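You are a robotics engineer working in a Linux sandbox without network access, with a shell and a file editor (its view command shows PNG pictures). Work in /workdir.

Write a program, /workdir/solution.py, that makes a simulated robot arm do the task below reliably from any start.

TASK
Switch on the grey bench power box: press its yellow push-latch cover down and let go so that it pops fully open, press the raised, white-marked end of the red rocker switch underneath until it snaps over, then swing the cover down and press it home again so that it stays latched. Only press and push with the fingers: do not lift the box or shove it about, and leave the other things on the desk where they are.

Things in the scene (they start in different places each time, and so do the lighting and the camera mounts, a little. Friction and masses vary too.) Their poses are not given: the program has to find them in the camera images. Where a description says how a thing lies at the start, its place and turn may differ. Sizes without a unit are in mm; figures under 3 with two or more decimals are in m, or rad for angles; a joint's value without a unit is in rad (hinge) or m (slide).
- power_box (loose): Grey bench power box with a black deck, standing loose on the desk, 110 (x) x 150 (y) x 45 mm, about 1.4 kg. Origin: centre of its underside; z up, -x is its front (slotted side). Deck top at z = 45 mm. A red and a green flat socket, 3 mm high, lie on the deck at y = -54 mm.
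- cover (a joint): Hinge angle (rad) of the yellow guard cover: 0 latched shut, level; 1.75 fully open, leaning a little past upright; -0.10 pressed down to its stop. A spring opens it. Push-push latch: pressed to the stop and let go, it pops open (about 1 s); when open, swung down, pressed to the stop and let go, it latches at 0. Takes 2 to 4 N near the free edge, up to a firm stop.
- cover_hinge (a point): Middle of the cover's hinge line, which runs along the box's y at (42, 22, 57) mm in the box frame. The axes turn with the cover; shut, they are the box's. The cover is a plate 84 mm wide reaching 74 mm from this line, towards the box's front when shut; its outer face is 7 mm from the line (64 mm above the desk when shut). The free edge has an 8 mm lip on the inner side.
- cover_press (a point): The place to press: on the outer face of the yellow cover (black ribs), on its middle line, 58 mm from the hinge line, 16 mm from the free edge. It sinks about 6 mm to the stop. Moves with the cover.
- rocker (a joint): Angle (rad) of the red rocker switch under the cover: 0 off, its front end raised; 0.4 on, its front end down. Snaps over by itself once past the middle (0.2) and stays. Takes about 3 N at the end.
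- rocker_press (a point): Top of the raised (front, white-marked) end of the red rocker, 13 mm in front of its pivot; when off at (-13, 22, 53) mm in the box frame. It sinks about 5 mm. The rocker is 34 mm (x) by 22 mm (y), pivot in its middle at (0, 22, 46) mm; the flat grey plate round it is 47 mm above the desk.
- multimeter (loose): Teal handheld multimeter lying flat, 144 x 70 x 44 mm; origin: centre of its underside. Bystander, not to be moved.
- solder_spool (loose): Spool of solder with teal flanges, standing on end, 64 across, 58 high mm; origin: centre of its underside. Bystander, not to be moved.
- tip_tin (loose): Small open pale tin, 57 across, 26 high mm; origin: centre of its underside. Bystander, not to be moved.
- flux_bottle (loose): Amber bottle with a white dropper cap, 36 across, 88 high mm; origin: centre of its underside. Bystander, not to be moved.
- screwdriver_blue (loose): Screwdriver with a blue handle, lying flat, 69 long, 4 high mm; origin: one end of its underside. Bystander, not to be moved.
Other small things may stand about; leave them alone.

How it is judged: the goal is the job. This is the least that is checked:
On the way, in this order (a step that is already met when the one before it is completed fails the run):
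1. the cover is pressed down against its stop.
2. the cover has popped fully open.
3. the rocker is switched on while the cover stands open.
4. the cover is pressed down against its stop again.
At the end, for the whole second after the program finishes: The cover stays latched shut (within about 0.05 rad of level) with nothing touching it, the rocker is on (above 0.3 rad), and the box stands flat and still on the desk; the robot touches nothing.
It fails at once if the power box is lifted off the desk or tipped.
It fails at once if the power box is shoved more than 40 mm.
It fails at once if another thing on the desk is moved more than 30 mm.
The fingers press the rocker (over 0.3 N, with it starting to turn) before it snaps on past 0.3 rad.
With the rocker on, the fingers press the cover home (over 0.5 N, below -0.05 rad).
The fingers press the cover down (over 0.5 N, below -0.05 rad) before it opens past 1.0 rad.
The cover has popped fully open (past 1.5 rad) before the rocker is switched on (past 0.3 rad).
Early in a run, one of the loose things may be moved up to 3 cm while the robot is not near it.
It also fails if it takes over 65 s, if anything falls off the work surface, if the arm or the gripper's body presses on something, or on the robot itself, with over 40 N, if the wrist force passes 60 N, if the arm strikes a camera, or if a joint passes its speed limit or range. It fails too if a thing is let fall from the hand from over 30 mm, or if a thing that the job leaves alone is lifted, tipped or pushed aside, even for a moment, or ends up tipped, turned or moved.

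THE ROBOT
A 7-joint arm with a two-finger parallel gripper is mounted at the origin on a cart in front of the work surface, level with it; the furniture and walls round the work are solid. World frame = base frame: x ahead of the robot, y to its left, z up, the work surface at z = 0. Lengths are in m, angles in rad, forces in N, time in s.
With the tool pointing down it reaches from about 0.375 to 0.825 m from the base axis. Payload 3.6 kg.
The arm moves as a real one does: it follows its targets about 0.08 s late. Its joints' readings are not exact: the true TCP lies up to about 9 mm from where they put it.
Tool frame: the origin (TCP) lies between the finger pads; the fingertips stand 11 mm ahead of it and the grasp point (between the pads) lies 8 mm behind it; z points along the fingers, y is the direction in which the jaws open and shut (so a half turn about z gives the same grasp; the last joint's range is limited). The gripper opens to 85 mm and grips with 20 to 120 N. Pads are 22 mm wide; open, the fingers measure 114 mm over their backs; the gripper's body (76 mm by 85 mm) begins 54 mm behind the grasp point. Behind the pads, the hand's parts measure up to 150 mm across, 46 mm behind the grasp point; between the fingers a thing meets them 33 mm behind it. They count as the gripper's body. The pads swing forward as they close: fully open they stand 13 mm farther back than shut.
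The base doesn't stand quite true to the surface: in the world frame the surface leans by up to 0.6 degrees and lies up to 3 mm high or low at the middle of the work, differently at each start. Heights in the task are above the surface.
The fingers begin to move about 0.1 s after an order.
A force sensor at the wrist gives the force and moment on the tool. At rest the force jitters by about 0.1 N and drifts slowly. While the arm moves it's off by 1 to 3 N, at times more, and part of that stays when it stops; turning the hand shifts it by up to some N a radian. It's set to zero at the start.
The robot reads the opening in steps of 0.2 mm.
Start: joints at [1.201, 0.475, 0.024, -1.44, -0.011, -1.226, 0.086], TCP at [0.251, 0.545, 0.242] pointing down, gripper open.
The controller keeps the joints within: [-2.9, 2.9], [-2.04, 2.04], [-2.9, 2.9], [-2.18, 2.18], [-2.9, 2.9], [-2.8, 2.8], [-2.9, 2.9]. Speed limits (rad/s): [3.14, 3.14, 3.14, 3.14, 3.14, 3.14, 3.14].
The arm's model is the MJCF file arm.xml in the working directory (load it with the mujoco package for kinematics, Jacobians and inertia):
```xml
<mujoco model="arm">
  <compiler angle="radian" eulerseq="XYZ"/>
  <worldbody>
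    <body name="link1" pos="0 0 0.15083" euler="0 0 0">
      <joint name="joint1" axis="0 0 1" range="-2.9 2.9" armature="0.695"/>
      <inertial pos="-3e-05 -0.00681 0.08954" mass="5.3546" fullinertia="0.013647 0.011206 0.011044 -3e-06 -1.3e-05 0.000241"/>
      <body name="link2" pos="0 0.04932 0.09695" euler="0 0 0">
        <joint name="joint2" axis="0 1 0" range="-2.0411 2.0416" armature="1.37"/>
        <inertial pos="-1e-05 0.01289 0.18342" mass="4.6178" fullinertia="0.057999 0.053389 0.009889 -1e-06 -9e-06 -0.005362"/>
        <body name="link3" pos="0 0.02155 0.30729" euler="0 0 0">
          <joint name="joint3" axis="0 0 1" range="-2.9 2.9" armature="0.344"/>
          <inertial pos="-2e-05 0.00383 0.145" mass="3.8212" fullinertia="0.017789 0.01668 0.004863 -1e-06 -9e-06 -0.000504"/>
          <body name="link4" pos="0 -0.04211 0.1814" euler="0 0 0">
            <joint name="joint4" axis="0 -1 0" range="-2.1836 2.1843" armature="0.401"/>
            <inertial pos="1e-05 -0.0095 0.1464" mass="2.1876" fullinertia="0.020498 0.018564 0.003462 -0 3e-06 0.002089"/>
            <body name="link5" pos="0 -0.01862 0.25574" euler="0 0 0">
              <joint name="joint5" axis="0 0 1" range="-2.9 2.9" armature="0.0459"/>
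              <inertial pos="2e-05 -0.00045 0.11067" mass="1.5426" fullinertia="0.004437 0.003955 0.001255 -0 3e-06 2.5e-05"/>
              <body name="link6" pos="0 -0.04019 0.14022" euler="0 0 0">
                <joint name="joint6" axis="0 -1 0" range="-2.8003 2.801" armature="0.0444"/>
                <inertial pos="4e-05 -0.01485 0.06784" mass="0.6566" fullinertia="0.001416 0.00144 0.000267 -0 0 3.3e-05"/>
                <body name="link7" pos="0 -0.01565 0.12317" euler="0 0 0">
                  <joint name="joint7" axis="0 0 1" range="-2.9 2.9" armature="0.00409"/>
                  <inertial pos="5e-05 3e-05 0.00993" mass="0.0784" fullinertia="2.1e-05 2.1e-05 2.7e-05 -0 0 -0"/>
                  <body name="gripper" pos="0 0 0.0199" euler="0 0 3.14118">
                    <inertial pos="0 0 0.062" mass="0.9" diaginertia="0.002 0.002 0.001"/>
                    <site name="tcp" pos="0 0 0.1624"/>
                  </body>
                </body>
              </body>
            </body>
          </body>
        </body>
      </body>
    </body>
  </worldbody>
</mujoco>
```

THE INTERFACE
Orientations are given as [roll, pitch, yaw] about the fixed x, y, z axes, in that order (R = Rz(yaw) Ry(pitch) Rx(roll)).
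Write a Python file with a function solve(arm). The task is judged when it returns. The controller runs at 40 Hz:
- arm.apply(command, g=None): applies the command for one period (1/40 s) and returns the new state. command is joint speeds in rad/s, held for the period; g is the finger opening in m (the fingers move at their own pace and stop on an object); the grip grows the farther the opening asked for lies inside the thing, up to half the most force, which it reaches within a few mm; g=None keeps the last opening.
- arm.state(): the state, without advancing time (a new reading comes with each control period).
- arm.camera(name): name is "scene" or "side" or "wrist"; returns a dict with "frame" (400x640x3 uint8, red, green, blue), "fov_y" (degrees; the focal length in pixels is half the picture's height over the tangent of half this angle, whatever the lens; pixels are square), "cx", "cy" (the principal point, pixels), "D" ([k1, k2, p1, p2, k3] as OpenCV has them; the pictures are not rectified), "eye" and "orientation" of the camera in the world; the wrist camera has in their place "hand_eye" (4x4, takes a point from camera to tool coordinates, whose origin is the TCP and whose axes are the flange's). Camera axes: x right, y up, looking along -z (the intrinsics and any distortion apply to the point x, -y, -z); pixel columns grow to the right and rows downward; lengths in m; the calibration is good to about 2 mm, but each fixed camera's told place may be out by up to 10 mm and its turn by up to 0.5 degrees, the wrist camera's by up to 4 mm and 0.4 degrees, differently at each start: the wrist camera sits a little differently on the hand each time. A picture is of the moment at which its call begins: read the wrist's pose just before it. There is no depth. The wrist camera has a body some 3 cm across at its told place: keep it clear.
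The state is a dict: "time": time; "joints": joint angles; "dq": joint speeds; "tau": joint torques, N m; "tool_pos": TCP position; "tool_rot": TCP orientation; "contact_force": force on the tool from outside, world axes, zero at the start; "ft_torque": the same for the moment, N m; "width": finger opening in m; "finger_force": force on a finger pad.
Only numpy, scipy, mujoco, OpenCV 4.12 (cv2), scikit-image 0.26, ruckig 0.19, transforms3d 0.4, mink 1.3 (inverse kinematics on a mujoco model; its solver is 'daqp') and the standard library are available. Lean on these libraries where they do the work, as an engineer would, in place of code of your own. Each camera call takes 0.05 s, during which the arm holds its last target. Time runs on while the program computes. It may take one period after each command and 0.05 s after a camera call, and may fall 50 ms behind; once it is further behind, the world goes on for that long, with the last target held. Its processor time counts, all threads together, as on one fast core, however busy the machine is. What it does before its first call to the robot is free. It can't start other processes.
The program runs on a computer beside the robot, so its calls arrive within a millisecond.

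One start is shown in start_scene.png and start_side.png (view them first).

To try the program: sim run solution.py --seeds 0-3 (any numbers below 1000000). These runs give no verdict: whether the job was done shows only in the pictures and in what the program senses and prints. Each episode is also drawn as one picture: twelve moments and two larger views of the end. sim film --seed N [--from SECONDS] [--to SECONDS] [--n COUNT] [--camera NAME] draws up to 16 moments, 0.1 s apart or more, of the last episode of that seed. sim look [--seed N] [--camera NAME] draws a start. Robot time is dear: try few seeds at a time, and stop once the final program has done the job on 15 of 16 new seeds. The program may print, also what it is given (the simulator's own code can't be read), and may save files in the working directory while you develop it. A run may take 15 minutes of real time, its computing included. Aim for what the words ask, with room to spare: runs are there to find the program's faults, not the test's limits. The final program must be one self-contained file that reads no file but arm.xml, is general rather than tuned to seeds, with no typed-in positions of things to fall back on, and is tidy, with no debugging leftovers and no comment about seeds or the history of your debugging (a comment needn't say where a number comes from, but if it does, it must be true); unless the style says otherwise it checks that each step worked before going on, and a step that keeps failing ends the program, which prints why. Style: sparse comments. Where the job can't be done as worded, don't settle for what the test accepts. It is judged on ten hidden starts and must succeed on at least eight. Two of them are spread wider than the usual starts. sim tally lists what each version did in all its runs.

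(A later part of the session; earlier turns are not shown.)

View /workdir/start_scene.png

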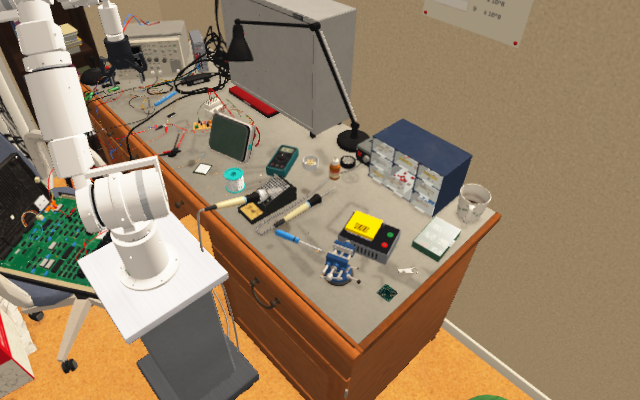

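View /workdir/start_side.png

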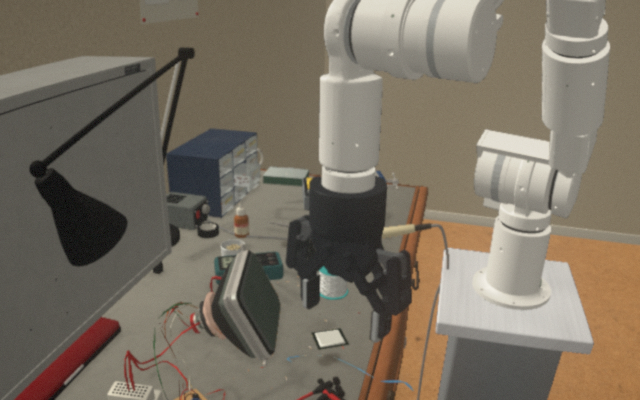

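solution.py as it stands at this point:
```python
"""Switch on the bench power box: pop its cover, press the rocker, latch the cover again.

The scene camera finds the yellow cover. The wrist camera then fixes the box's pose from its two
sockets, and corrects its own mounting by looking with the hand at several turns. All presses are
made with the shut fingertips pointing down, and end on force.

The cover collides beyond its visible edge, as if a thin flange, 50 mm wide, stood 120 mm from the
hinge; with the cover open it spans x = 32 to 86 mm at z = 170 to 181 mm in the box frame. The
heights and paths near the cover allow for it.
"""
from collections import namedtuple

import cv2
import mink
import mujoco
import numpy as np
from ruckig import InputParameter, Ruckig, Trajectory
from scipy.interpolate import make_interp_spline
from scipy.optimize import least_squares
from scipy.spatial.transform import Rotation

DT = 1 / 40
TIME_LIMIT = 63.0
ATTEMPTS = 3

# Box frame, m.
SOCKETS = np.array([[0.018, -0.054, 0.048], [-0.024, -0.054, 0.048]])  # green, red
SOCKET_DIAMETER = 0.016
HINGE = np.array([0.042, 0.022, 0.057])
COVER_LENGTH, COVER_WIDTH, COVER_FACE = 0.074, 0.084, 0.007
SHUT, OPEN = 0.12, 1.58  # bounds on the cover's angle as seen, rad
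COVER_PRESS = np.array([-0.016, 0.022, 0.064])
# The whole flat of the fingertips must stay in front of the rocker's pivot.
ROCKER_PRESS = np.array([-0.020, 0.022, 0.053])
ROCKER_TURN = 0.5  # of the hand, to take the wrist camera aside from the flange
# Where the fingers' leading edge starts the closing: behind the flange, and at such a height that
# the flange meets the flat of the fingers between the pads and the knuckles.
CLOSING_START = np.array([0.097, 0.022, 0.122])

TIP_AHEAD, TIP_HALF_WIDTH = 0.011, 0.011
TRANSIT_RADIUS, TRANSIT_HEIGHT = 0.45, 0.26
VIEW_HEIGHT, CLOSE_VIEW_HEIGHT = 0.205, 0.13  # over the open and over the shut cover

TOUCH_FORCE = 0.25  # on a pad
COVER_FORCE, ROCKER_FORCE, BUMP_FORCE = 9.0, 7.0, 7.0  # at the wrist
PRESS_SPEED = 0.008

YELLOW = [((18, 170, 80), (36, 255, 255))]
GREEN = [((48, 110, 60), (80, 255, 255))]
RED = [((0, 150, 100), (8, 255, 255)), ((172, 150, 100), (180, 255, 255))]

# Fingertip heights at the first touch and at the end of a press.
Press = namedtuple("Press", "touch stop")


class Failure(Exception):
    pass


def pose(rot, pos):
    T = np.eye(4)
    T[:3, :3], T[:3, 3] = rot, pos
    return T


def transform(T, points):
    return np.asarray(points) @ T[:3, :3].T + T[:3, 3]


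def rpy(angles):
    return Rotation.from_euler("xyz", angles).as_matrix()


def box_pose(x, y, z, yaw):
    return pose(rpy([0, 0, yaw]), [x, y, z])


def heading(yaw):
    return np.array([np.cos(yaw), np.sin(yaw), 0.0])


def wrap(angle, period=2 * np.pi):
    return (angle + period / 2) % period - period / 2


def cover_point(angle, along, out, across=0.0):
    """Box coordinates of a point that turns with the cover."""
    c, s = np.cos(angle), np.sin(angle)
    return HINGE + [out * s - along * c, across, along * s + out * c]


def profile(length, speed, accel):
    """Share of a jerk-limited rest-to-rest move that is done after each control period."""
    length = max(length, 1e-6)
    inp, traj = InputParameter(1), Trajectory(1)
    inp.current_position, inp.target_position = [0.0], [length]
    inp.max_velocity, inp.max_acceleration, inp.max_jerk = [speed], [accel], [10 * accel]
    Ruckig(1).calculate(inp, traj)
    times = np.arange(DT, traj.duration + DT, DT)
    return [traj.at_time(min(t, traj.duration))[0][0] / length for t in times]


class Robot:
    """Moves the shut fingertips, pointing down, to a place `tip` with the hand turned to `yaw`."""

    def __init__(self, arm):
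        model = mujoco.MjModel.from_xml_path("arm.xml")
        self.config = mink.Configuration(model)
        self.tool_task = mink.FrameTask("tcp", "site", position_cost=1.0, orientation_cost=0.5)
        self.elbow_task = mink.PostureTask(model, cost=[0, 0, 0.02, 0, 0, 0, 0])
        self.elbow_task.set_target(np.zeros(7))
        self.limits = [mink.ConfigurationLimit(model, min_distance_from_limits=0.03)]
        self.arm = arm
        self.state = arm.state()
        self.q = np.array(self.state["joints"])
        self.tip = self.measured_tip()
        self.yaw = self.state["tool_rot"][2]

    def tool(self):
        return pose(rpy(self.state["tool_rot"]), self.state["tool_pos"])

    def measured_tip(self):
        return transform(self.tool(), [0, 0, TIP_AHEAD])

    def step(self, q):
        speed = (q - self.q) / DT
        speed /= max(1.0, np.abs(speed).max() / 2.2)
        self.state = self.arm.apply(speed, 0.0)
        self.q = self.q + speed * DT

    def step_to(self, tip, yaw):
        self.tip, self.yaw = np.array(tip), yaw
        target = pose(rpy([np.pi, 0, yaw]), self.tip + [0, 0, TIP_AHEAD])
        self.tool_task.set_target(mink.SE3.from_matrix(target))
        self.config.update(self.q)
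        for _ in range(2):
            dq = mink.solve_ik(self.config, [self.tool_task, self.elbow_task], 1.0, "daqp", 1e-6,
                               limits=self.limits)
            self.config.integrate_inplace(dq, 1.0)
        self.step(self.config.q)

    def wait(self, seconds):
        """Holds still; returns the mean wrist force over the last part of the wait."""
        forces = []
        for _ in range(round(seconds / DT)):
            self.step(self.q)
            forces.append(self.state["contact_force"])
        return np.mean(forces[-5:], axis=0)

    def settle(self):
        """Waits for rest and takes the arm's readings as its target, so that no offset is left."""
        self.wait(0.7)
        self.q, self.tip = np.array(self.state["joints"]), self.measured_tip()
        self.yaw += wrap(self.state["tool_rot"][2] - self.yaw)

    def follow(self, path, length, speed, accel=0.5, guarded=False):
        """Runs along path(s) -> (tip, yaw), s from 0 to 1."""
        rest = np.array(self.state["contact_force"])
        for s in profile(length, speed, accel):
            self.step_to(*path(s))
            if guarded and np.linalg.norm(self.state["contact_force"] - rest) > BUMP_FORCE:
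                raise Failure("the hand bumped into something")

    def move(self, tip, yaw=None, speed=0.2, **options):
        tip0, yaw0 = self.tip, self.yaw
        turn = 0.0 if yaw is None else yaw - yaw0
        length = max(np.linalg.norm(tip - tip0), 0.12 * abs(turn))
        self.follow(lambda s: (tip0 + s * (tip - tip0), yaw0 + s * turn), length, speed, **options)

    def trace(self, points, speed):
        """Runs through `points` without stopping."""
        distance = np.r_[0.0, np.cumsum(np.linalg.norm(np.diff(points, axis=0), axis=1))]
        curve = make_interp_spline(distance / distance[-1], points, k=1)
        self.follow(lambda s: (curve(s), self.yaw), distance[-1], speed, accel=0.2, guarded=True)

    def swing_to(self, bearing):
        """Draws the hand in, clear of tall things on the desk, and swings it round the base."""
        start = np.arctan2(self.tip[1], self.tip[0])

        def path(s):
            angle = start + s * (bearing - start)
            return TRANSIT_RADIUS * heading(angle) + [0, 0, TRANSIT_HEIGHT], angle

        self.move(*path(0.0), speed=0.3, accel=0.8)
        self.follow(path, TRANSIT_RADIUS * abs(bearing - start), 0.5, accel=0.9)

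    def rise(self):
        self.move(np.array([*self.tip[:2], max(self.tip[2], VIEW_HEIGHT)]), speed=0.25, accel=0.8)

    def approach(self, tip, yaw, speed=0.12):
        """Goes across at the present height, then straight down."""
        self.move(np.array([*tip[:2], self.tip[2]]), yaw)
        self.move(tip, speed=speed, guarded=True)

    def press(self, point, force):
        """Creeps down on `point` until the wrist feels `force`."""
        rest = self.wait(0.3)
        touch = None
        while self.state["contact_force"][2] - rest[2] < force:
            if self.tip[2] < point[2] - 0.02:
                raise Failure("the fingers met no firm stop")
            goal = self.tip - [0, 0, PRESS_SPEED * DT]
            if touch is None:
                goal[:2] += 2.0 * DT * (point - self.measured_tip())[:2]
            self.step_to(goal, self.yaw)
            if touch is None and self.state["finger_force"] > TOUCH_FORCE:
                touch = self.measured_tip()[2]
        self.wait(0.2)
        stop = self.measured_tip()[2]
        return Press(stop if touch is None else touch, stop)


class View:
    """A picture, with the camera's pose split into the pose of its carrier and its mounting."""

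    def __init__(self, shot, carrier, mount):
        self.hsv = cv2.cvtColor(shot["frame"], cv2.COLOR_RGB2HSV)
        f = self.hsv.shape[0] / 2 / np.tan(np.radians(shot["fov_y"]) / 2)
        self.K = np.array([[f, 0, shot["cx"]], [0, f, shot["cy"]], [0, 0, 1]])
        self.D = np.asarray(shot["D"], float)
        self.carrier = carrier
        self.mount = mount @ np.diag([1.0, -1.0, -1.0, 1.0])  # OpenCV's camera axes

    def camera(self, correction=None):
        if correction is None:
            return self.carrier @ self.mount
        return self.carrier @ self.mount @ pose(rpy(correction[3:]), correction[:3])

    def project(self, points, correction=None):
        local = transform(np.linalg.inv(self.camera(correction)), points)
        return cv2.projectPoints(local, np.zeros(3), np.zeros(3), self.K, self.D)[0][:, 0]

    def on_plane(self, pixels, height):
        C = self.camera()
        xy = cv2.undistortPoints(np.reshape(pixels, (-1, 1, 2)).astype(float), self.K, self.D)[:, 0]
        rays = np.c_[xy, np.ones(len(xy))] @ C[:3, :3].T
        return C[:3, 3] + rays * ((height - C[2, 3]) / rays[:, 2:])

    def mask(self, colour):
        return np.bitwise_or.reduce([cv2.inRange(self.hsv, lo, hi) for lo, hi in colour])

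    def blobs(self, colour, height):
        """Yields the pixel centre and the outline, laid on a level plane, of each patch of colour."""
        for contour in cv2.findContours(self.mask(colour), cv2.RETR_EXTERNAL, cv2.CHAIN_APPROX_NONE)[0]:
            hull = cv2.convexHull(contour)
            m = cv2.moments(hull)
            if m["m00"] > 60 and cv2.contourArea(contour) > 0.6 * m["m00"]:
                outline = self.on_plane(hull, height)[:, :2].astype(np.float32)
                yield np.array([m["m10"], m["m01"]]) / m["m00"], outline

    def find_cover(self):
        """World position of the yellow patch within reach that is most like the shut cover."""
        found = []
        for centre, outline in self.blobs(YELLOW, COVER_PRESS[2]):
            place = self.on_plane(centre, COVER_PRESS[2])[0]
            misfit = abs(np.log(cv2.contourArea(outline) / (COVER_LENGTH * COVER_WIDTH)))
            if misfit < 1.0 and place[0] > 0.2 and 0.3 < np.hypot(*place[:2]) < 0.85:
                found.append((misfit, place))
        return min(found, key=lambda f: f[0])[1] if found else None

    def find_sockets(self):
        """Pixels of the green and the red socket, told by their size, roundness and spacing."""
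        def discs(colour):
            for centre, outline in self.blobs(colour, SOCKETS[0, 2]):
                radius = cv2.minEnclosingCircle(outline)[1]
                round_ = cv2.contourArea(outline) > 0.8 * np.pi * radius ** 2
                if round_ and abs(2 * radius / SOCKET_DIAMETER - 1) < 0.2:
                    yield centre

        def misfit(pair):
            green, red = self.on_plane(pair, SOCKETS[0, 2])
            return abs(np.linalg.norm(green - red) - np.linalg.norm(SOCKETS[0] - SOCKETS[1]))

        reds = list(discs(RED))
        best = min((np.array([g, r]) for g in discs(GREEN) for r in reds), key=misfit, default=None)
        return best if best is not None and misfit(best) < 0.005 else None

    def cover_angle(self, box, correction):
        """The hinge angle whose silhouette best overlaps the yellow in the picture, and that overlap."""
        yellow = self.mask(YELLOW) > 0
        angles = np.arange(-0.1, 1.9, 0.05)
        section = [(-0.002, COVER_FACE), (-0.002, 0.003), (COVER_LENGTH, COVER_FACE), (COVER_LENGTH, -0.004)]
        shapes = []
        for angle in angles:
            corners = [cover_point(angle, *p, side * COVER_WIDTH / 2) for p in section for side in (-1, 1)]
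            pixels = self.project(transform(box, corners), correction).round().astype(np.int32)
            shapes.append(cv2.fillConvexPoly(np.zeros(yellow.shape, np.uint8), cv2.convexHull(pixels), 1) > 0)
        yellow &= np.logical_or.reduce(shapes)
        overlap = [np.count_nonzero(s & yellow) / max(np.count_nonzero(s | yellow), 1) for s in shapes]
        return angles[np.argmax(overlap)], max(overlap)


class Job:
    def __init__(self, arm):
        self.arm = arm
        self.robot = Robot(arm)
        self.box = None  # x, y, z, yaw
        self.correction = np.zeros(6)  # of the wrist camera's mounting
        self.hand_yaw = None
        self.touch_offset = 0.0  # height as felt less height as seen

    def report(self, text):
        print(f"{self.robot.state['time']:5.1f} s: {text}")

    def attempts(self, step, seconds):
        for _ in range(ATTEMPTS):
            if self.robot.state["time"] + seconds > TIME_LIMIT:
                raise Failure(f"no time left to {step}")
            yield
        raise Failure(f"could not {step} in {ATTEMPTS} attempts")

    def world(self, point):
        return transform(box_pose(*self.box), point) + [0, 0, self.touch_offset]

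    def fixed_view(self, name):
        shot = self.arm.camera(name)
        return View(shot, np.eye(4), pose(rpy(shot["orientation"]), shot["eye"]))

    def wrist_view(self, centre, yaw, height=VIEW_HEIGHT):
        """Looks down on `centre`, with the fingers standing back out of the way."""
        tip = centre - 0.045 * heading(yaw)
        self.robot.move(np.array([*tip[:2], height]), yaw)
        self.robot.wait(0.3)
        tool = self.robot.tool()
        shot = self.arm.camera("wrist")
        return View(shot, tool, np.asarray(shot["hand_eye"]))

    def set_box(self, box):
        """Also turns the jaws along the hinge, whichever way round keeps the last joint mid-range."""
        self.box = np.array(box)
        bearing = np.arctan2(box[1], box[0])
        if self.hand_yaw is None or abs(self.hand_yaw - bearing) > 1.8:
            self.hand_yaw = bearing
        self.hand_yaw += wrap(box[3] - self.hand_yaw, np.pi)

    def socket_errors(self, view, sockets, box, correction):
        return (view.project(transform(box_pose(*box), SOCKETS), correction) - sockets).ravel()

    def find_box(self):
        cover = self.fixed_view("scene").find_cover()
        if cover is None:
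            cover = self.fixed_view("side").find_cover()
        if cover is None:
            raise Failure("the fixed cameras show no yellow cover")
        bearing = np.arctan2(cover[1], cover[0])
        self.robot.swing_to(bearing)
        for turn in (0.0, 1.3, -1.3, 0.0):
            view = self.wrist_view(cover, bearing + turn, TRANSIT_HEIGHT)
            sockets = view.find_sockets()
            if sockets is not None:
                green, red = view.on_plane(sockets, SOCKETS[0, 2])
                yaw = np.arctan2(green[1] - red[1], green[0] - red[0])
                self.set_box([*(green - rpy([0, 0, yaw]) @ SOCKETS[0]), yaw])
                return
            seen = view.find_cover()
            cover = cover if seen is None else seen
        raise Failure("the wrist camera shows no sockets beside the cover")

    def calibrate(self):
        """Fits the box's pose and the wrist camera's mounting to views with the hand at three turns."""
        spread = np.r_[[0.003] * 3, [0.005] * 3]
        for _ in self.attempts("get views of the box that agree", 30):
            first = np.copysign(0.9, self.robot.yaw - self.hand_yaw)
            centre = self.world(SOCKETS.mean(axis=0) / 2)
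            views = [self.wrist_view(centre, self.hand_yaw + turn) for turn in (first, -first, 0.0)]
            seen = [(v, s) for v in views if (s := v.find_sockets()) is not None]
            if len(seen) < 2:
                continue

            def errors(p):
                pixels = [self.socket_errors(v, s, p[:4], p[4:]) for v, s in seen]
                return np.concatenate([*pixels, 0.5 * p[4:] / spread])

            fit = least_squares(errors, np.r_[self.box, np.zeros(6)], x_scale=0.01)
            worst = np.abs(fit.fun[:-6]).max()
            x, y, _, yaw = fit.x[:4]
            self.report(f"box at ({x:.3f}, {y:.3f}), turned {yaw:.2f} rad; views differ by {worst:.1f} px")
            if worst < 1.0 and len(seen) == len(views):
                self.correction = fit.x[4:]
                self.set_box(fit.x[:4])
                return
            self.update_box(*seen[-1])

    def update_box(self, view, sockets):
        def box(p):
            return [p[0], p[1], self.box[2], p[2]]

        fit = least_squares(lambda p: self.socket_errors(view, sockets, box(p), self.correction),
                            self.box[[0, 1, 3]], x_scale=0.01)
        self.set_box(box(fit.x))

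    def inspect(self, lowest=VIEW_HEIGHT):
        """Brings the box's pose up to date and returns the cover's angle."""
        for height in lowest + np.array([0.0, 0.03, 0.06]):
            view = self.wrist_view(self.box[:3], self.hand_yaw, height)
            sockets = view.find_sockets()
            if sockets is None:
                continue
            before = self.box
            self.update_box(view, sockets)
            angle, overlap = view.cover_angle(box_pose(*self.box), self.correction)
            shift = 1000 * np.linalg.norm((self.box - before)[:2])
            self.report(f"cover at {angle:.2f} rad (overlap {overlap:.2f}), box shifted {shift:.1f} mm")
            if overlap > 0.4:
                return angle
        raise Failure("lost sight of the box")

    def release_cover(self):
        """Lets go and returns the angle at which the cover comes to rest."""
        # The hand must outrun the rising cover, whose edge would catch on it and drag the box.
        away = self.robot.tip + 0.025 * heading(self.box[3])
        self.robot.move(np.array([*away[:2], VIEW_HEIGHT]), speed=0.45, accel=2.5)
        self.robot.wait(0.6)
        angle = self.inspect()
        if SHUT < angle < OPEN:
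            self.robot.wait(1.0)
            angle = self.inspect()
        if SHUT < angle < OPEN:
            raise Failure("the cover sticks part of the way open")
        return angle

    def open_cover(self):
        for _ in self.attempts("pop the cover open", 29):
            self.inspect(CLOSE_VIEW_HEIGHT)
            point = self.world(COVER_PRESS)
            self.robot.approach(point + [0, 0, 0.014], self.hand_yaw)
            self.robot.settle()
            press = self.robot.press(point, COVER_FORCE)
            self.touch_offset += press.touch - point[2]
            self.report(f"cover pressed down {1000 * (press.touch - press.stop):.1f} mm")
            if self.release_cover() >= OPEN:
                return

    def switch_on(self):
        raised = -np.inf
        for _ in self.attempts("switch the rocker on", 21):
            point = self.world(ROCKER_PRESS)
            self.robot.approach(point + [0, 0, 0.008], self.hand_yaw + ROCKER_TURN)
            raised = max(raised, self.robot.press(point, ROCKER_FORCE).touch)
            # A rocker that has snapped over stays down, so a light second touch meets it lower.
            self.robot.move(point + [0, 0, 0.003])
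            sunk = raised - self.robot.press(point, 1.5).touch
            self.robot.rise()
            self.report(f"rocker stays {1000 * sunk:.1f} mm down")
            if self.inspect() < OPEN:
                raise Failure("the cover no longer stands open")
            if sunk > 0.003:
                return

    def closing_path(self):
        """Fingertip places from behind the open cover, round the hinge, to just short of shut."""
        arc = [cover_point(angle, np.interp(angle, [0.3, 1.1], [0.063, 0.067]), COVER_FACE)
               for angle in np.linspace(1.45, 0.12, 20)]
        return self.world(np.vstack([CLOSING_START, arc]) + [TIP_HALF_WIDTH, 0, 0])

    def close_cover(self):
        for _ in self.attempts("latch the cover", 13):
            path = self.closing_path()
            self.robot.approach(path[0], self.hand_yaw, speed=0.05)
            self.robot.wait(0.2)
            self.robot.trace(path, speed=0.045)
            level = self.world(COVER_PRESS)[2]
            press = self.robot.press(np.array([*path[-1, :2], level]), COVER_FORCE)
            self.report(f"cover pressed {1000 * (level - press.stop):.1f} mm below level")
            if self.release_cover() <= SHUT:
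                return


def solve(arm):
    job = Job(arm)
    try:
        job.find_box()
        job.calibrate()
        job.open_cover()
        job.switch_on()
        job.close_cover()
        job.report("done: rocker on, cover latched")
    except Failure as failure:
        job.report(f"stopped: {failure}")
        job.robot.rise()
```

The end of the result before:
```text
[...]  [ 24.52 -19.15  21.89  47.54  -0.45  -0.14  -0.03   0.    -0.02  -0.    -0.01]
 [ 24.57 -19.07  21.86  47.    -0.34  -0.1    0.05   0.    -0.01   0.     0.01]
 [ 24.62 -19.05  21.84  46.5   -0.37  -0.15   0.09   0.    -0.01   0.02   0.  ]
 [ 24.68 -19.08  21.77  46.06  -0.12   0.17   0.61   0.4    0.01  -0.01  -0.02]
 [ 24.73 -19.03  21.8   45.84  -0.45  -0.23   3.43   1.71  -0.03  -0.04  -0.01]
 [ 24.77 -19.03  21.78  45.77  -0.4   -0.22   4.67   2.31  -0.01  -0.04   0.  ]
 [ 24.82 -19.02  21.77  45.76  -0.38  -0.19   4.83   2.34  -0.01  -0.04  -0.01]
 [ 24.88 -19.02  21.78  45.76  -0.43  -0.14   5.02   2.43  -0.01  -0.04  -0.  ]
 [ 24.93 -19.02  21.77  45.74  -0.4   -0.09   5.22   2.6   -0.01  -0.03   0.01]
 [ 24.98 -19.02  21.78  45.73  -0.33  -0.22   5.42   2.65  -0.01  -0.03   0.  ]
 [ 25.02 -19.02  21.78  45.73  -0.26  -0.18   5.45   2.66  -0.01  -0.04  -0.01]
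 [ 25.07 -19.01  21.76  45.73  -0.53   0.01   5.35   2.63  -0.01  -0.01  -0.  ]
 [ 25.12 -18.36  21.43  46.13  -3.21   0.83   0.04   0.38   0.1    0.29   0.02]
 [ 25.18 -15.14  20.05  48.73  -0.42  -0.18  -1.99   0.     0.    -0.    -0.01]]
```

```bash
cd /workdir; python - <<'E'
import pickle,numpy as np,glob
np.set_printoptions(precision=1,suppress=True,linewidth=200)
for f in glob.glob('data/run_*.pkl'):
    log,_=pickle.load(open(f,'rb'))
    t=np.array([s['time'] for c,s in log]);F=np.array([s['contact_force'] for c,s in log]);ff=np.array([s['finger_force'] for c,s in log]);P=np.array([s['tool_pos'] for c,s in log])
    i=np.where((t>19.5)&(ff>.25))[0][0]
    print(f,'\n ff',ff[i:i+26],'\n Fz',F[i:i+26,2],'\n z ',1000*(P[i:i+26,2]-P[i,2]))
E
```

```text
data/run_58766.pkl 
 ff [0.8 0.9 1.1 1.4 1.7 0.5 1.1 1.1 1.  1.  1.1 1.1 0.7 0.5 0.7 0.  0.  0.  0.  0.  0.  0.  0.  0.  0.  0. ] 
 Fz [ 1.4  1.7  2.   2.9  3.3  1.2  1.7  1.9  2.3  2.   2.4  2.2  1.4  1.   1.1 -0.3 -0.2 -0.4 -0.1  0.2  0.1 -0.  -0.2 -0.  -0.2 -0.1] 
 z  [ 0.  -0.1 -0.2 -0.3 -0.4 -0.6 -0.9 -1.1 -1.4 -1.6 -1.8 -2.  -2.2 -2.5 -2.8 -3.1 -3.4 -3.7 -3.9 -4.2 -4.3 -4.5 -4.7 -4.9 -5.1 -5.2]
data/run_47313.pkl 
 ff [0.3 0.7 1.  1.3 1.6 2.  0.7 1.1 1.3 1.2 2.  1.6 1.7 0.8 0.5 0.3 0.1 0.  0.  0.  0.  0.  0.  0.  0.  0. ] 
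 Fz [ 0.4  1.5  2.   2.7  3.4  4.   1.7  2.4  2.7  2.7  3.7  3.5  3.3  1.1  0.8  0.7  0.3 -0.   0.1  0.   0.2  0.2  0.3  0.1  0.1  0.1] 
 z  [ 0.  -0.1 -0.3 -0.4 -0.5 -0.7 -0.9 -1.1 -1.4 -1.6 -1.8 -1.9 -2.2 -2.5 -2.8 -3.  -3.3 -3.5 -3.8 -4.  -4.2 -4.4 -4.6 -4.7 -4.9 -5.1]
data/run_85287.pkl 
 ff [1.  1.1 1.3 1.6 1.9 0.8 0.9 1.4 1.5 1.4 1.3 1.3 0.4 0.7 0.2 0.  0.  0.  0.  0.  0.  0.  0.  0.  0.  0. ] 
 Fz [ 1.9  2.4  2.8  3.1  3.6  1.9  1.6  2.8  3.3  3.   3.   3.1  1.1  1.5  0.8  0.3  0.2  0.2  0.2  0.3  0.1 -0.   0.1  0.2  0.3  0.1] 
 z  [ 0.  -0.1 -0.1 -0.2 -0.4 -0.6 -0.9 -1.2 -1.4 -1.6 -1.9 -2.2 -2.4 -2.7 -3.  -3.3 -3.5 -3.8 -4.  -4.2 -4.4 -4.5 -4.7 -4.9 -5.1 -5.3]
data/run_98539.pkl 
 ff [0.8 0.9 1.1 1.4 0.5 0.8 0.9 1.  1.  1.6 0.5 1.3 0.7 0.2 0.4 0.  0.3 0.  0.  0.  0.  0.  0.  0.  0.  0. ] 
 Fz [ 1.6  2.1  2.5  3.   1.5  1.7  1.8  2.1  2.   3.   1.4  2.4  1.6  1.   0.9  0.1  0.6  0.5 -0.   0.2  0.3  0.2  0.2  0.1 -0.   0.2] 
 z  [ 0.  -0.1 -0.2 -0.3 -0.5 -0.7 -0.9 -1.2 -1.4 -1.6 -1.7 -2.  -2.3 -2.6 -2.9 -3.1 -3.4 -3.6 -3.9 -4.1 -4.3 -4.5 -4.7 -4.9 -5.1 -5.3]
data/run_53093.pkl 
 ff [0.8 1.  1.2 1.4 1.6 0.5 1.  0.9 1.2 1.3 1.3 1.1 0.6 1.  0.6 0.1 2.6 0.  0.  0.  0.  0.  0.  0.  0.  0. ] 
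 Fz [ 1.2  2.   2.4  2.9  3.5  1.1  1.6  1.6  2.4  2.6  2.6  2.1  1.3  1.8  1.2  0.5  0.4 12.6  1.5 -2.8 -1.   0.8  0.4 -0.6 -0.1  0.4] 
 z  [ 0.  -0.1 -0.2 -0.3 -0.4 -0.6 -0.9 -1.1 -1.3 -1.5 -1.7 -1.9 -2.1 -2.3 -2.6 -2.9 -3.3 -2.3 -3.2 -4.6 -4.9 -4.7 -4.7 -4.9 -4.8 -4.7]
data/run_4455.pkl 
 ff [0.4 0.6 0.9 1.1 1.4 1.7 0.6 0.9 1.  1.1 0.6 0.3 0.8 0.5 0.8 0.4 0.  0.  0.  0.  0.  0.  0.  0.  0.  0. ] 
 Fz [0.8 1.3 2.  2.3 2.9 3.5 1.5 1.9 2.1 2.  1.4 0.7 1.3 0.6 1.4 0.9 0.4 0.2 0.1 0.1 0.2 0.4 0.5 0.2 0.1 0.3] 
 z  [ 0.  -0.1 -0.3 -0.4 -0.5 -0.6 -0.8 -1.1 -1.3 -1.5 -1.8 -2.  -2.3 -2.6 -2.8 -3.  -3.3 -3.6 -3.9 -4.1 -4.3 -4.5 -4.7 -4.9 -5.  -5.2]
data/run_47292.pkl 
 ff [0.9 1.4 1.5 0.9 0.9 0.6 1.  0.7 0.6 0.7 0.5 0.6 0.9 0.6 0.  0.  0.  0.  0.  0.  0.  0.  0.  0.  0.  0. ] 
 Fz [ 1.7  2.9  3.1  2.3  1.9  1.6  2.1  1.8  1.5  1.5  1.3  1.6  2.   1.5 -0.3  0.4  0.1  0.3  0.2 -0.   0.1  0.2 -0.  -0.1  0.1  0.1] 
 z  [ 0.  -0.1 -0.1 -0.2 -0.4 -0.7 -1.  -1.3 -1.5 -1.7 -1.9 -2.2 -2.4 -2.6 -2.9 -3.1 -3.4 -3.6 -3.8 -4.  -4.2 -4.4 -4.6 -4.8 -4.9 -5.1]
```

```bash
cd /workdir; python - <<'E'
s=open('/workdir/solution.py').read()
a='''self.tip[2]]), yaw)
        self.move(tip, speed=speed'''
b='''self.tip[2]]), yaw)
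        self.wait(0.3)
        self.move(tip, speed=speed'''
assert s.count(a)==1
s=s.replace(a,b).replace('"pop the cover open", 29','"pop the cover open", 30').replace('agree", 30','agree", 34').replace('rocker on", 21','rocker on", 22')
open('/workdir/solution.py','w').write(s)
E
sim run solution.py --seeds 600-607
```

```text
seed 600: ran (41.35 s)
  peaks (forces smoothed over 0.04 s; joint_speed as a share of its limit): {'wrist_N': 14.3, 'joint_speed': 0.57}
  printed:
      9.5 s: box at (0.536, -0.317), turned 3.10 rad; views differ by 0.1 px
     10.8 s: cover at 0.05 rad (overlap 0.99), box shifted 0.3 mm
     16.9 s: cover pressed down 5.8 mm
     19.2 s: cover at 1.75 rad (overlap 0.94), box shifted 0.2 mm
     27.5 s: rocker stays 6.0 mm down
     28.6 s: cover at 1.75 rad (overlap 0.94), box shifted 0.1 mm
     37.8 s: cover pressed 5.3 mm below level
     40.0 s: cover at 0.05 rad (overlap 0.99), box shifted 0.1 mm
     40.0 s: done: rocker on, cover latched
seed 601: ran (40.83 s)
  peaks (forces smoothed over 0.04 s; joint_speed as a share of its limit): {'wrist_N': 15.27, 'joint_speed': 0.54}
  printed:
      9.1 s: box at (0.511, -0.264), turned -1.81 rad; views differ by 0.1 px
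     10.4 s: cover at 0.00 rad (overlap 0.97), box shifted 0.2 mm
     16.0 s: cover pressed down 6.0 mm
     18.3 s: cover at 1.75 rad (overlap 0.90), box shifted 0.2 mm
     26.5 s: rocker stays 5.9 mm down
     27.6 s: cover at 1.75 rad (overlap 0.90), box shifted 0.1 mm
     37.1 s: cover pressed 5.1 mm below level
     39.5 s: cover at 0.05 rad (overlap 0.99), box shifted 0.5 mm
     39.5 s: done: rocker on, cover latched
seed 602: ran (40.48 s)
  peaks (forces smoothed over 0.04 s; joint_speed as a share of its limit): {'wrist_N': 13.96, 'joint_speed': 0.55}
  printed:
      8.7 s: box at (0.506, -0.214), turned 1.64 rad; views differ by 0.1 px
     10.0 s: cover at 0.00 rad (overlap 0.98), box shifted 0.3 mm
     16.3 s: cover pressed down 6.0 mm
     18.5 s: cover at 1.75 rad (overlap 0.94), box shifted 0.3 mm
     26.7 s: rocker stays 5.9 mm down
     27.9 s: cover at 1.75 rad (overlap 0.93), box shifted 0.2 mm
     37.0 s: cover pressed 5.3 mm below level
     39.1 s: cover at 0.00 rad (overlap 0.99), box shifted 0.1 mm
     39.1 s: done: rocker on, cover latched
seed 603: ran (41.6 s)
  peaks (forces smoothed over 0.04 s; joint_speed as a share of its limit): {'wrist_N': 15.46, 'joint_speed': 0.55}
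  printed:
      9.2 s: box at (0.577, -0.226), turned -1.49 rad; views differ by 0.1 px
     10.5 s: cover at 0.00 rad (overlap 0.96), box shifted 0.2 mm
     16.5 s: cover pressed down 6.2 mm
     18.9 s: cover at 1.75 rad (overlap 0.92), box shifted 0.2 mm
     27.2 s: rocker stays 6.1 mm down
     28.3 s: cover at 1.75 rad (overlap 0.92), box shifted 0.0 mm
     37.9 s: cover pressed 5.5 mm below level
     40.2 s: cover at 0.00 rad (overlap 0.98), box shifted 0.2 mm
     40.2 s: done: rocker on, cover latched
seed 604: ran (40.13 s)
  peaks (forces smoothed over 0.04 s; joint_speed as a share of its limit): {'wrist_N': 13.66, 'joint_speed': 0.57}
  printed:
      9.2 s: box at (0.531, -0.307), turned 2.05 rad; views differ by 0.1 px
     10.4 s: cover at 0.00 rad (overlap 0.98), box shifted 0.1 mm
     16.0 s: cover pressed down 5.8 mm
     18.2 s: cover at 1.75 rad (overlap 0.91), box shifted 0.2 mm
     26.4 s: rocker stays 5.8 mm down
     27.6 s: cover at 1.75 rad (overlap 0.91), box shifted 0.2 mm
     36.6 s: cover pressed 5.1 mm below level
     38.8 s: cover at 0.00 rad (overlap 0.99), box shifted 0.0 mm
     38.8 s: done: rocker on, cover latched
seed 605: ran (41.2 s)
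  peaks (forces smoothed over 0.04 s; joint_speed as a share of its limit): {'wrist_N': 15.27, 'joint_speed': 0.56}
  printed:
      9.2 s: box at (0.520, -0.281), turned -1.36 rad; views differ by 0.1 px
     10.4 s: cover at 0.00 rad (overlap 0.97), box shifted 0.3 mm
     16.1 s: cover pressed down 6.2 mm
     18.5 s: cover at 1.75 rad (overlap 0.91), box shifted 0.1 mm
     26.8 s: rocker stays 6.1 mm down
     27.9 s: cover at 1.75 rad (overlap 0.93), box shifted 0.3 mm
     37.5 s: cover pressed 5.5 mm below level
     39.9 s: cover at 0.05 rad (overlap 0.99), box shifted 0.2 mm
     39.9 s: done: rocker on, cover latched
seed 606: ran (40.75 s)
  peaks (forces smoothed over 0.04 s; joint_speed as a share of its limit): {'wrist_N': 13.76, 'joint_speed': 0.56}
  printed:
      9.0 s: box at (0.546, -0.252), turned 1.88 rad; views differ by 0.1 px
     10.3 s: cover at -0.05 rad (overlap 0.98), box shifted 0.5 mm
     16.4 s: cover pressed down 5.9 mm
     18.7 s: cover at 1.75 rad (overlap 0.94), box shifted 0.4 mm
     27.0 s: rocker stays 5.8 mm down
     28.1 s: cover at 1.75 rad (overlap 0.94), box shifted 0.1 mm
     37.2 s: cover pressed 5.1 mm below level
     39.4 s: cover at 0.00 rad (overlap 1.00), box shifted 0.1 mm
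     39.4 s: done: rocker on, cover latched
seed 607: ran (41.15 s)
  peaks (forces smoothed over 0.04 s; joint_speed as a share of its limit): {'wrist_N': 13.56, 'joint_speed': 0.57}
  printed:
      9.4 s: box at (0.549, -0.349), turned 2.26 rad; views differ by 0.1 px
     10.7 s: cover at 0.00 rad (overlap 0.97), box shifted 0.2 mm
     16.9 s: cover pressed down 5.8 mm
     19.1 s: cover at 1.75 rad (overlap 0.92), box shifted 0.2 mm
     27.4 s: rocker stays 5.8 mm down
     28.5 s: cover at 1.75 rad (overlap 0.91), box shifted 0.1 mm
     37.6 s: cover pressed 5.1 mm below level
     39.8 s: cover at 0.00 rad (overlap 0.97), box shifted 0.1 mm
     39.8 s: done: rocker on, cover latched
seed 600 drawn, picture: /workdir/pics/film_27_600.png
seed 601 drawn, picture: /workdir/pics/film_27_601.png
seed 602 drawn, picture: /workdir/pics/film_27_602.png
seed 603 drawn, picture: /workdir/pics/film_27_603.png
seed 604 drawn, picture: /workdir/pics/film_27_604.png
seed 605 drawn, picture: /workdir/pics/film_27_605.png
seed 606 drawn, picture: /workdir/pics/film_27_606.png
seed 607 drawn, picture: /workdir/pics/film_27_607.png
8 run
```

```bash
cd /workdir; sim run solution.py --seeds 608-615
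```

View /workdir/pics/film_27_603.png

```text
seed 608: ran (40.88 s)
  peaks (forces smoothed over 0.04 s; joint_speed as a share of its limit): {'wrist_N': 14.06, 'joint_speed': 0.54}
  printed:
      9.2 s: box at (0.527, -0.315), turned 0.98 rad; views differ by 0.1 px
     10.4 s: cover at 0.00 rad (overlap 0.95), box shifted 0.2 mm
     16.1 s: cover pressed down 5.9 mm
     18.4 s: cover at 1.75 rad (overlap 0.88), box shifted 0.3 mm
     26.6 s: rocker stays 5.8 mm down
     27.7 s: cover at 1.75 rad (overlap 0.87), box shifted 0.1 mm
     37.1 s: cover pressed 5.0 mm below level
     39.5 s: cover at 0.00 rad (overlap 0.95), box shifted 0.1 mm
     39.5 s: done: rocker on, cover latched
seed 609: ran (40.98 s)
  peaks (forces smoothed over 0.04 s; joint_speed as a share of its limit): {'wrist_N': 13.92, 'joint_speed': 0.57}
  printed:
      9.4 s: box at (0.555, -0.299), turned -3.03 rad; views differ by 0.1 px
     10.7 s: cover at 0.00 rad (overlap 0.97), box shifted 0.4 mm
     16.7 s: cover pressed down 5.9 mm
     18.9 s: cover at 1.75 rad (overlap 0.94), box shifted 0.1 mm
     27.2 s: rocker stays 5.8 mm down
     28.4 s: cover at 1.75 rad (overlap 0.95), box shifted 0.1 mm
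     37.5 s: cover pressed 5.2 mm below level
     39.6 s: cover at 0.00 rad (overlap 0.98), box shifted 0.2 mm
     39.6 s: done: rocker on, cover latched
seed 610: ran (40.95 s)
  peaks (forces smoothed over 0.04 s; joint_speed as a share of its limit): {'wrist_N': 14.32, 'joint_speed': 0.58}
  printed:
      9.2 s: box at (0.532, -0.277), turned 3.07 rad; views differ by 0.1 px
     10.5 s: cover at 0.00 rad (overlap 0.96), box shifted 0.3 mm
     16.7 s: cover pressed down 5.9 mm
     18.9 s: cover at 1.75 rad (overlap 0.90), box shifted 0.1 mm
     27.2 s: rocker stays 5.8 mm down
     28.4 s: cover at 1.75 rad (overlap 0.90), box shifted 0.0 mm
     37.4 s: cover pressed 5.2 mm below level
     39.6 s: cover at 0.05 rad (overlap 0.98), box shifted 0.1 mm
     39.6 s: done: rocker on, cover latched
seed 611: ran (40.23 s)
  peaks (forces smoothed over 0.04 s; joint_speed as a share of its limit): {'wrist_N': 15.15, 'joint_speed': 0.56}
  printed:
      8.7 s: box at (0.442, -0.224), turned 1.72 rad; views differ by 0.1 px
     10.0 s: cover at 0.05 rad (overlap 0.97), box shifted 0.2 mm
     16.0 s: cover pressed down 6.1 mm
     18.2 s: cover at 1.75 rad (overlap 0.92), box shifted 0.2 mm
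     26.4 s: rocker stays 5.9 mm down
     27.6 s: cover at 1.75 rad (overlap 0.92), box shifted 0.2 mm
     36.7 s: cover pressed 5.4 mm below level
     38.9 s: cover at 0.00 rad (overlap 0.97), box shifted 0.2 mm
     38.9 s: done: rocker on, cover latched
seed 612: ran (40.95 s)
  peaks (forces smoothed over 0.04 s; joint_speed as a share of its limit): {'wrist_N': 14.26, 'joint_speed': 0.55}
  printed:
      9.5 s: box at (0.569, -0.316), turned -2.41 rad; views differ by 0.1 px
     10.8 s: cover at -0.05 rad (overlap 0.97), box shifted 0.1 mm
     16.6 s: cover pressed down 6.0 mm
     18.8 s: cover at 1.75 rad (overlap 0.92), box shifted 0.1 mm
     27.1 s: rocker stays 5.8 mm down
     28.2 s: cover at 1.75 rad (overlap 0.92), box shifted 0.1 mm
     37.4 s: cover pressed 5.2 mm below level
     39.6 s: cover at 0.00 rad (overlap 0.99), box shifted 0.1 mm
     39.6 s: done: rocker on, cover latched
seed 613: ran (40.98 s)
  peaks (forces smoothed over 0.04 s; joint_speed as a share of its limit): {'wrist_N': 14.13, 'joint_speed': 0.57}
  printed:
      9.6 s: box at (0.559, -0.341), turned 2.47 rad; views differ by 0.1 px
     10.9 s: cover at 0.00 rad (overlap 0.98), box shifted 0.3 mm
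     16.6 s: cover pressed down 5.9 mm
     18.9 s: cover at 1.75 rad (overlap 0.95), box shifted 0.3 mm
     27.2 s: rocker stays 5.8 mm down
     28.3 s: cover at 1.75 rad (overlap 0.92), box shifted 0.2 mm
     37.5 s: cover pressed 5.2 mm below level
     39.6 s: cover at 0.00 rad (overlap 0.99), box shifted 0.0 mm
     39.6 s: done: rocker on, cover latched
seed 614: ran (41.08 s)
  peaks (forces smoothed over 0.04 s; joint_speed as a share of its limit): {'wrist_N': 14.74, 'joint_speed': 0.58}
  printed:
      9.4 s: box at (0.536, -0.268), turned 2.87 rad; views differ by 0.1 px
     10.7 s: cover at 0.00 rad (overlap 0.98), box shifted 0.1 mm
     16.7 s: cover pressed down 5.9 mm
     18.9 s: cover at 1.75 rad (overlap 0.95), box shifted 0.2 mm
     27.2 s: rocker stays 6.0 mm down
     28.4 s: cover at 1.75 rad (overlap 0.93), box shifted 0.0 mm
     37.5 s: cover pressed 5.4 mm below level
     39.7 s: cover at 0.00 rad (overlap 1.00), box shifted 0.0 mm
     39.7 s: done: rocker on, cover latched
seed 615: ran (41.08 s)
  peaks (forces smoothed over 0.04 s; joint_speed as a share of its limit): {'wrist_N': 13.54, 'joint_speed': 0.58}
  printed:
      9.4 s: box at (0.558, -0.283), turned 2.97 rad; views differ by 0.1 px
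     10.7 s: cover at 0.00 rad (overlap 0.99), box shifted 0.1 mm
     16.8 s: cover pressed down 5.9 mm
     19.0 s: cover at 1.75 rad (overlap 0.90), box shifted 0.3 mm
     27.3 s: rocker stays 5.8 mm down
     28.4 s: cover at 1.75 rad (overlap 0.91), box shifted 0.0 mm
     37.5 s: cover pressed 5.2 mm below level
     39.7 s: cover at 0.00 rad (overlap 0.99), box shifted 0.0 mm
     39.7 s: done: rocker on, cover latched
seed 608 drawn, picture: /workdir/pics/film_35_608.png
seed 609 drawn, picture: /workdir/pics/film_35_609.png
seed 610 drawn, picture: /workdir/pics/film_35_610.png
seed 611 drawn, picture: /workdir/pics/film_35_611.png
seed 612 drawn, picture: /workdir/pics/film_35_612.png
seed 613 drawn, picture: /workdir/pics/film_35_613.png
seed 614 drawn, picture: /workdir/pics/film_35_614.png
seed 615 drawn, picture: /workdir/pics/film_35_615.png
8 run
```

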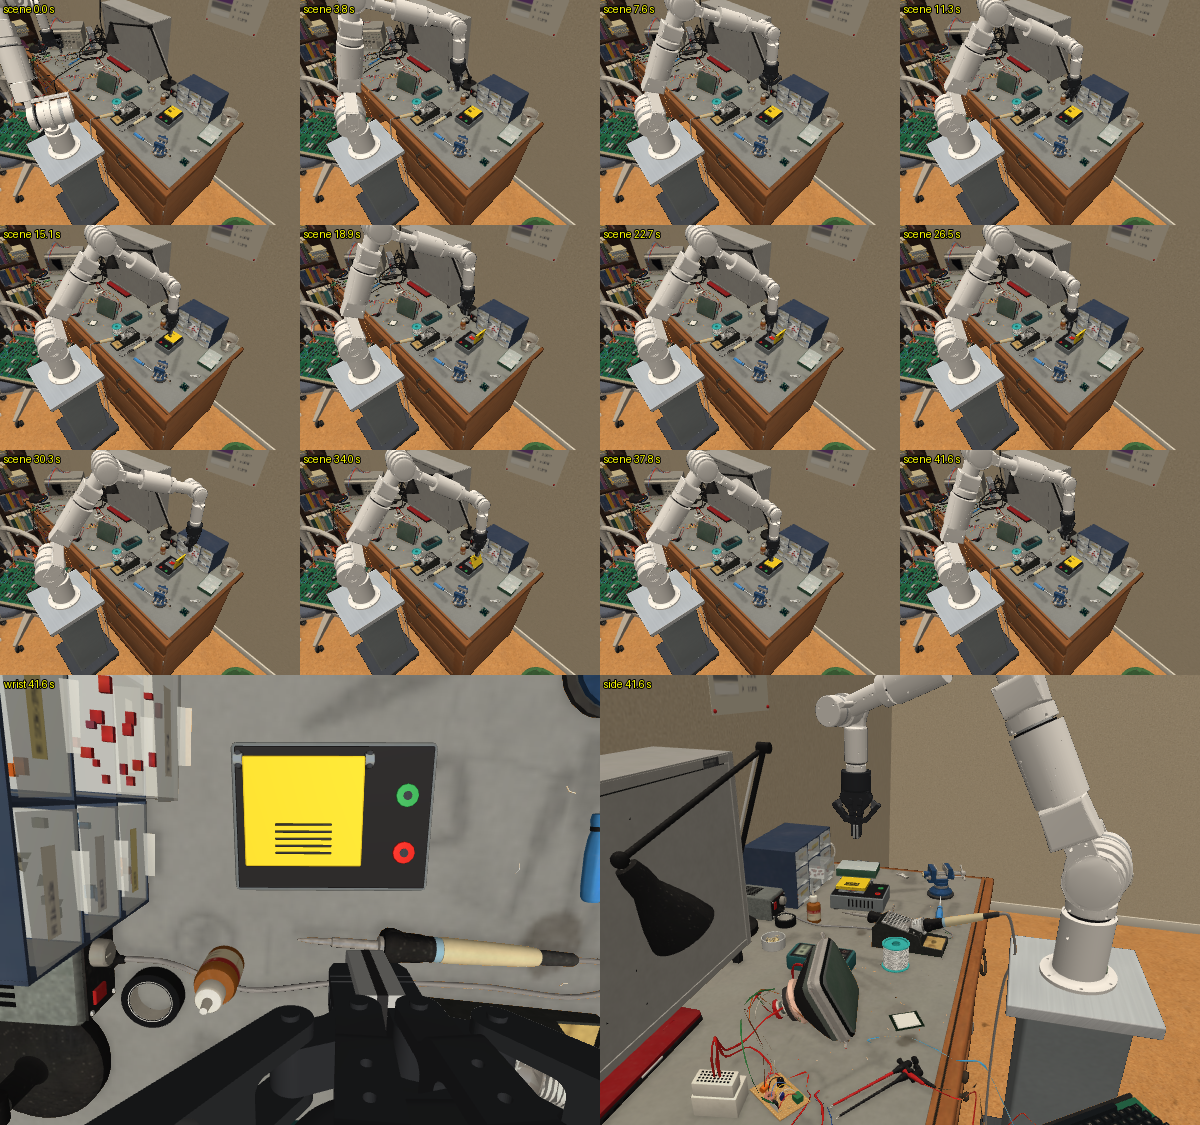

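```bash
cd /workdir; python - <<'E'
import cv2,numpy as np,glob
T=[]
for s in range(600,616):
    im=cv2.imread(glob.glob(f'pics/film_*_{s}.png')[0]);a=im[85:185,90:240];b=im[450+85:450+185,990:1140]
    T.append(cv2.resize(np.hstack([a,b,cv2.convertScaleAbs(cv2.absdiff(a,b),alpha=3)]),None,fx=1.4,fy=1.4))
T+= [T[0]*0]*2
cv2.imwrite('m.png',np.vstack([np.hstack(T[i:i+3]) for i in range(0,18,3)]))
E
sim tally | tail -30; mkdir -p dev; mv an*.py ex*.py base.py geo.py l[bg].py probe.py dev.py wrap.txt o.txt looks.txt m2.png data dev/; ls
```

View /workdir/m.png

```text
versions 1-1: 1 runs
version 2, ex1.py: 1 runs, on seeds 1; peak wrist force 11 N, highest fall 0 mm, largest shift of a thing to be left alone 44 mm
version 3, ex2.py: 1 runs, on seeds 1; peak wrist force 11 N, highest fall 0 mm, largest shift of a thing to be left alone 44 mm
version 4, dev.py: 1 runs, on seeds 1; peak wrist force 35 N, highest fall 4 mm, largest shift of a thing to be left alone 7 mm
version 5, ex3.py: 1 runs, on seeds 1; peak wrist force 13 N, highest fall 0 mm, largest shift of a thing to be left alone 0 mm
version 6, ex4.py: 1 runs, on seeds 2; peak wrist force 14 N, highest fall 0 mm, largest shift of a thing to be left alone 1 mm
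version 7, ex5.py: 1 runs, on seeds 3; peak wrist force 12 N, highest fall 0 mm, largest shift of a thing to be left alone 0 mm
version 8, dev.py: 2 runs, on seeds 101-102; peak wrist force 17 N, highest fall 0 mm, largest shift of a thing to be left alone 0 mm
version 9, dev.py: 2 runs, on seeds 101-102; peak wrist force 16 N, highest fall 0 mm, largest shift of a thing to be left alone 0 mm
version 10, dev.py: 3 runs, on seeds 106,111,117; peak wrist force 15 N, highest fall 0 mm, largest shift of a thing to be left alone 0 mm
version 11, solution.py: 4 runs, on seeds 500-503; peak wrist force 28 N, highest fall 0 mm, largest shift of a thing to be left alone 0 mm
version 12, dev.py: 1 runs, on seeds 503; peak wrist force 28 N, highest fall 0 mm, largest shift of a thing to be left alone 0 mm
version 13, solution.py as it stands: 16 runs, on seeds 600-615; peak wrist force 16 N, highest fall 0 mm, largest shift of a thing to be left alone 0 mm
arm.xml
dev
m.png
pics
solution.py
start_scene.png
start_side.png
```

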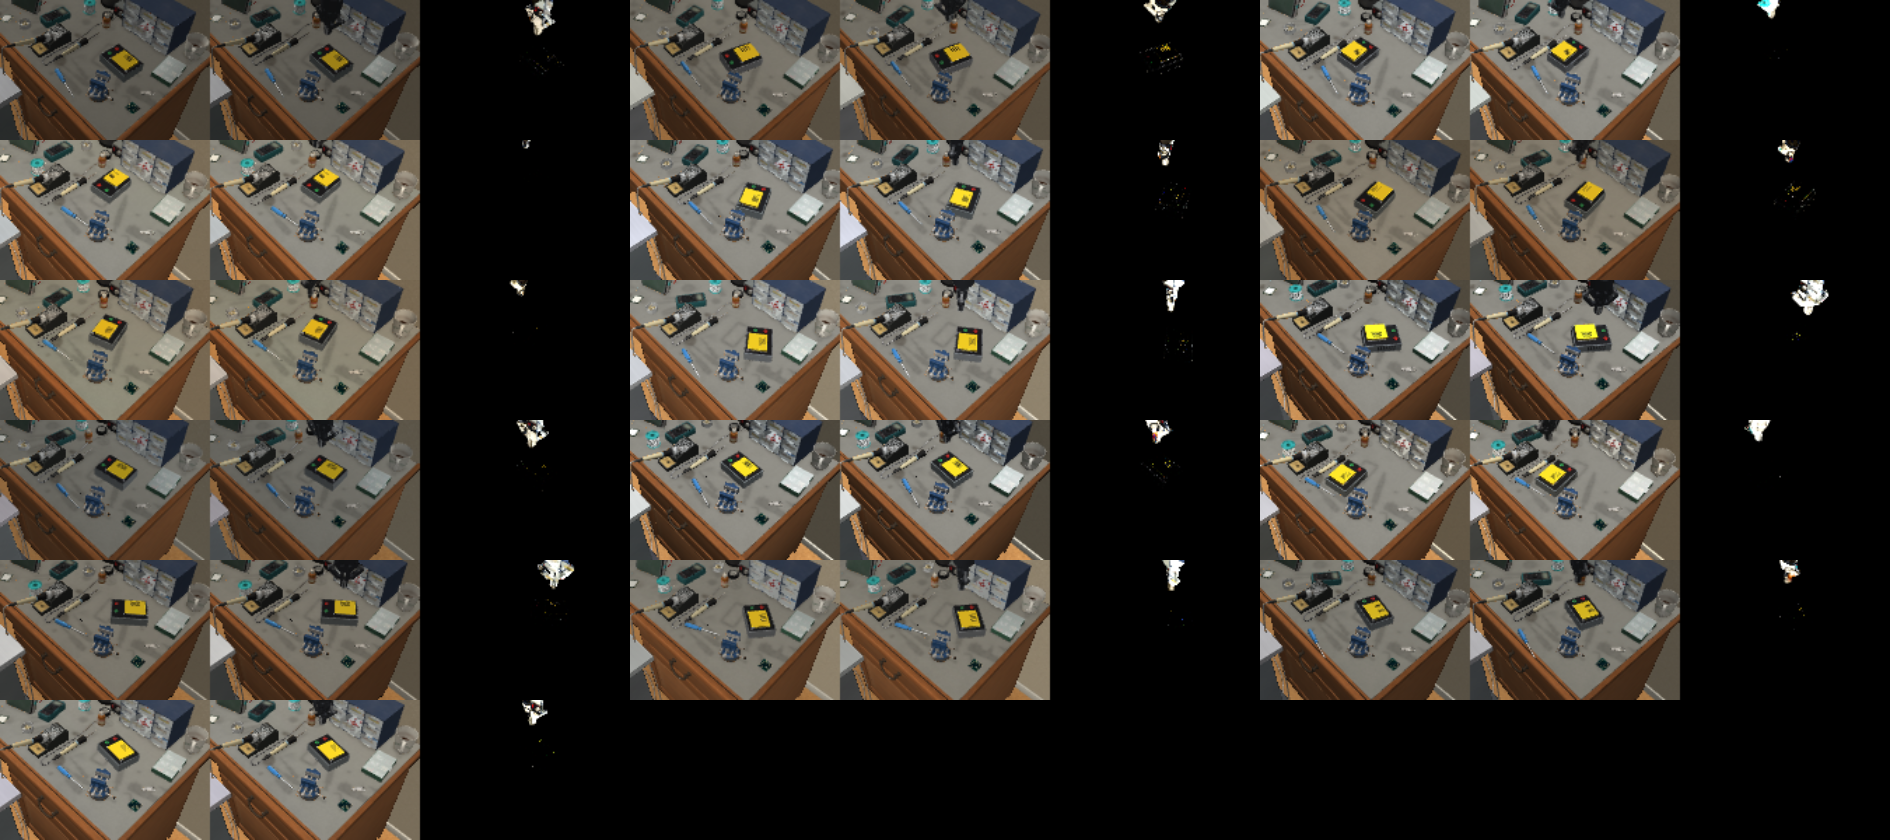

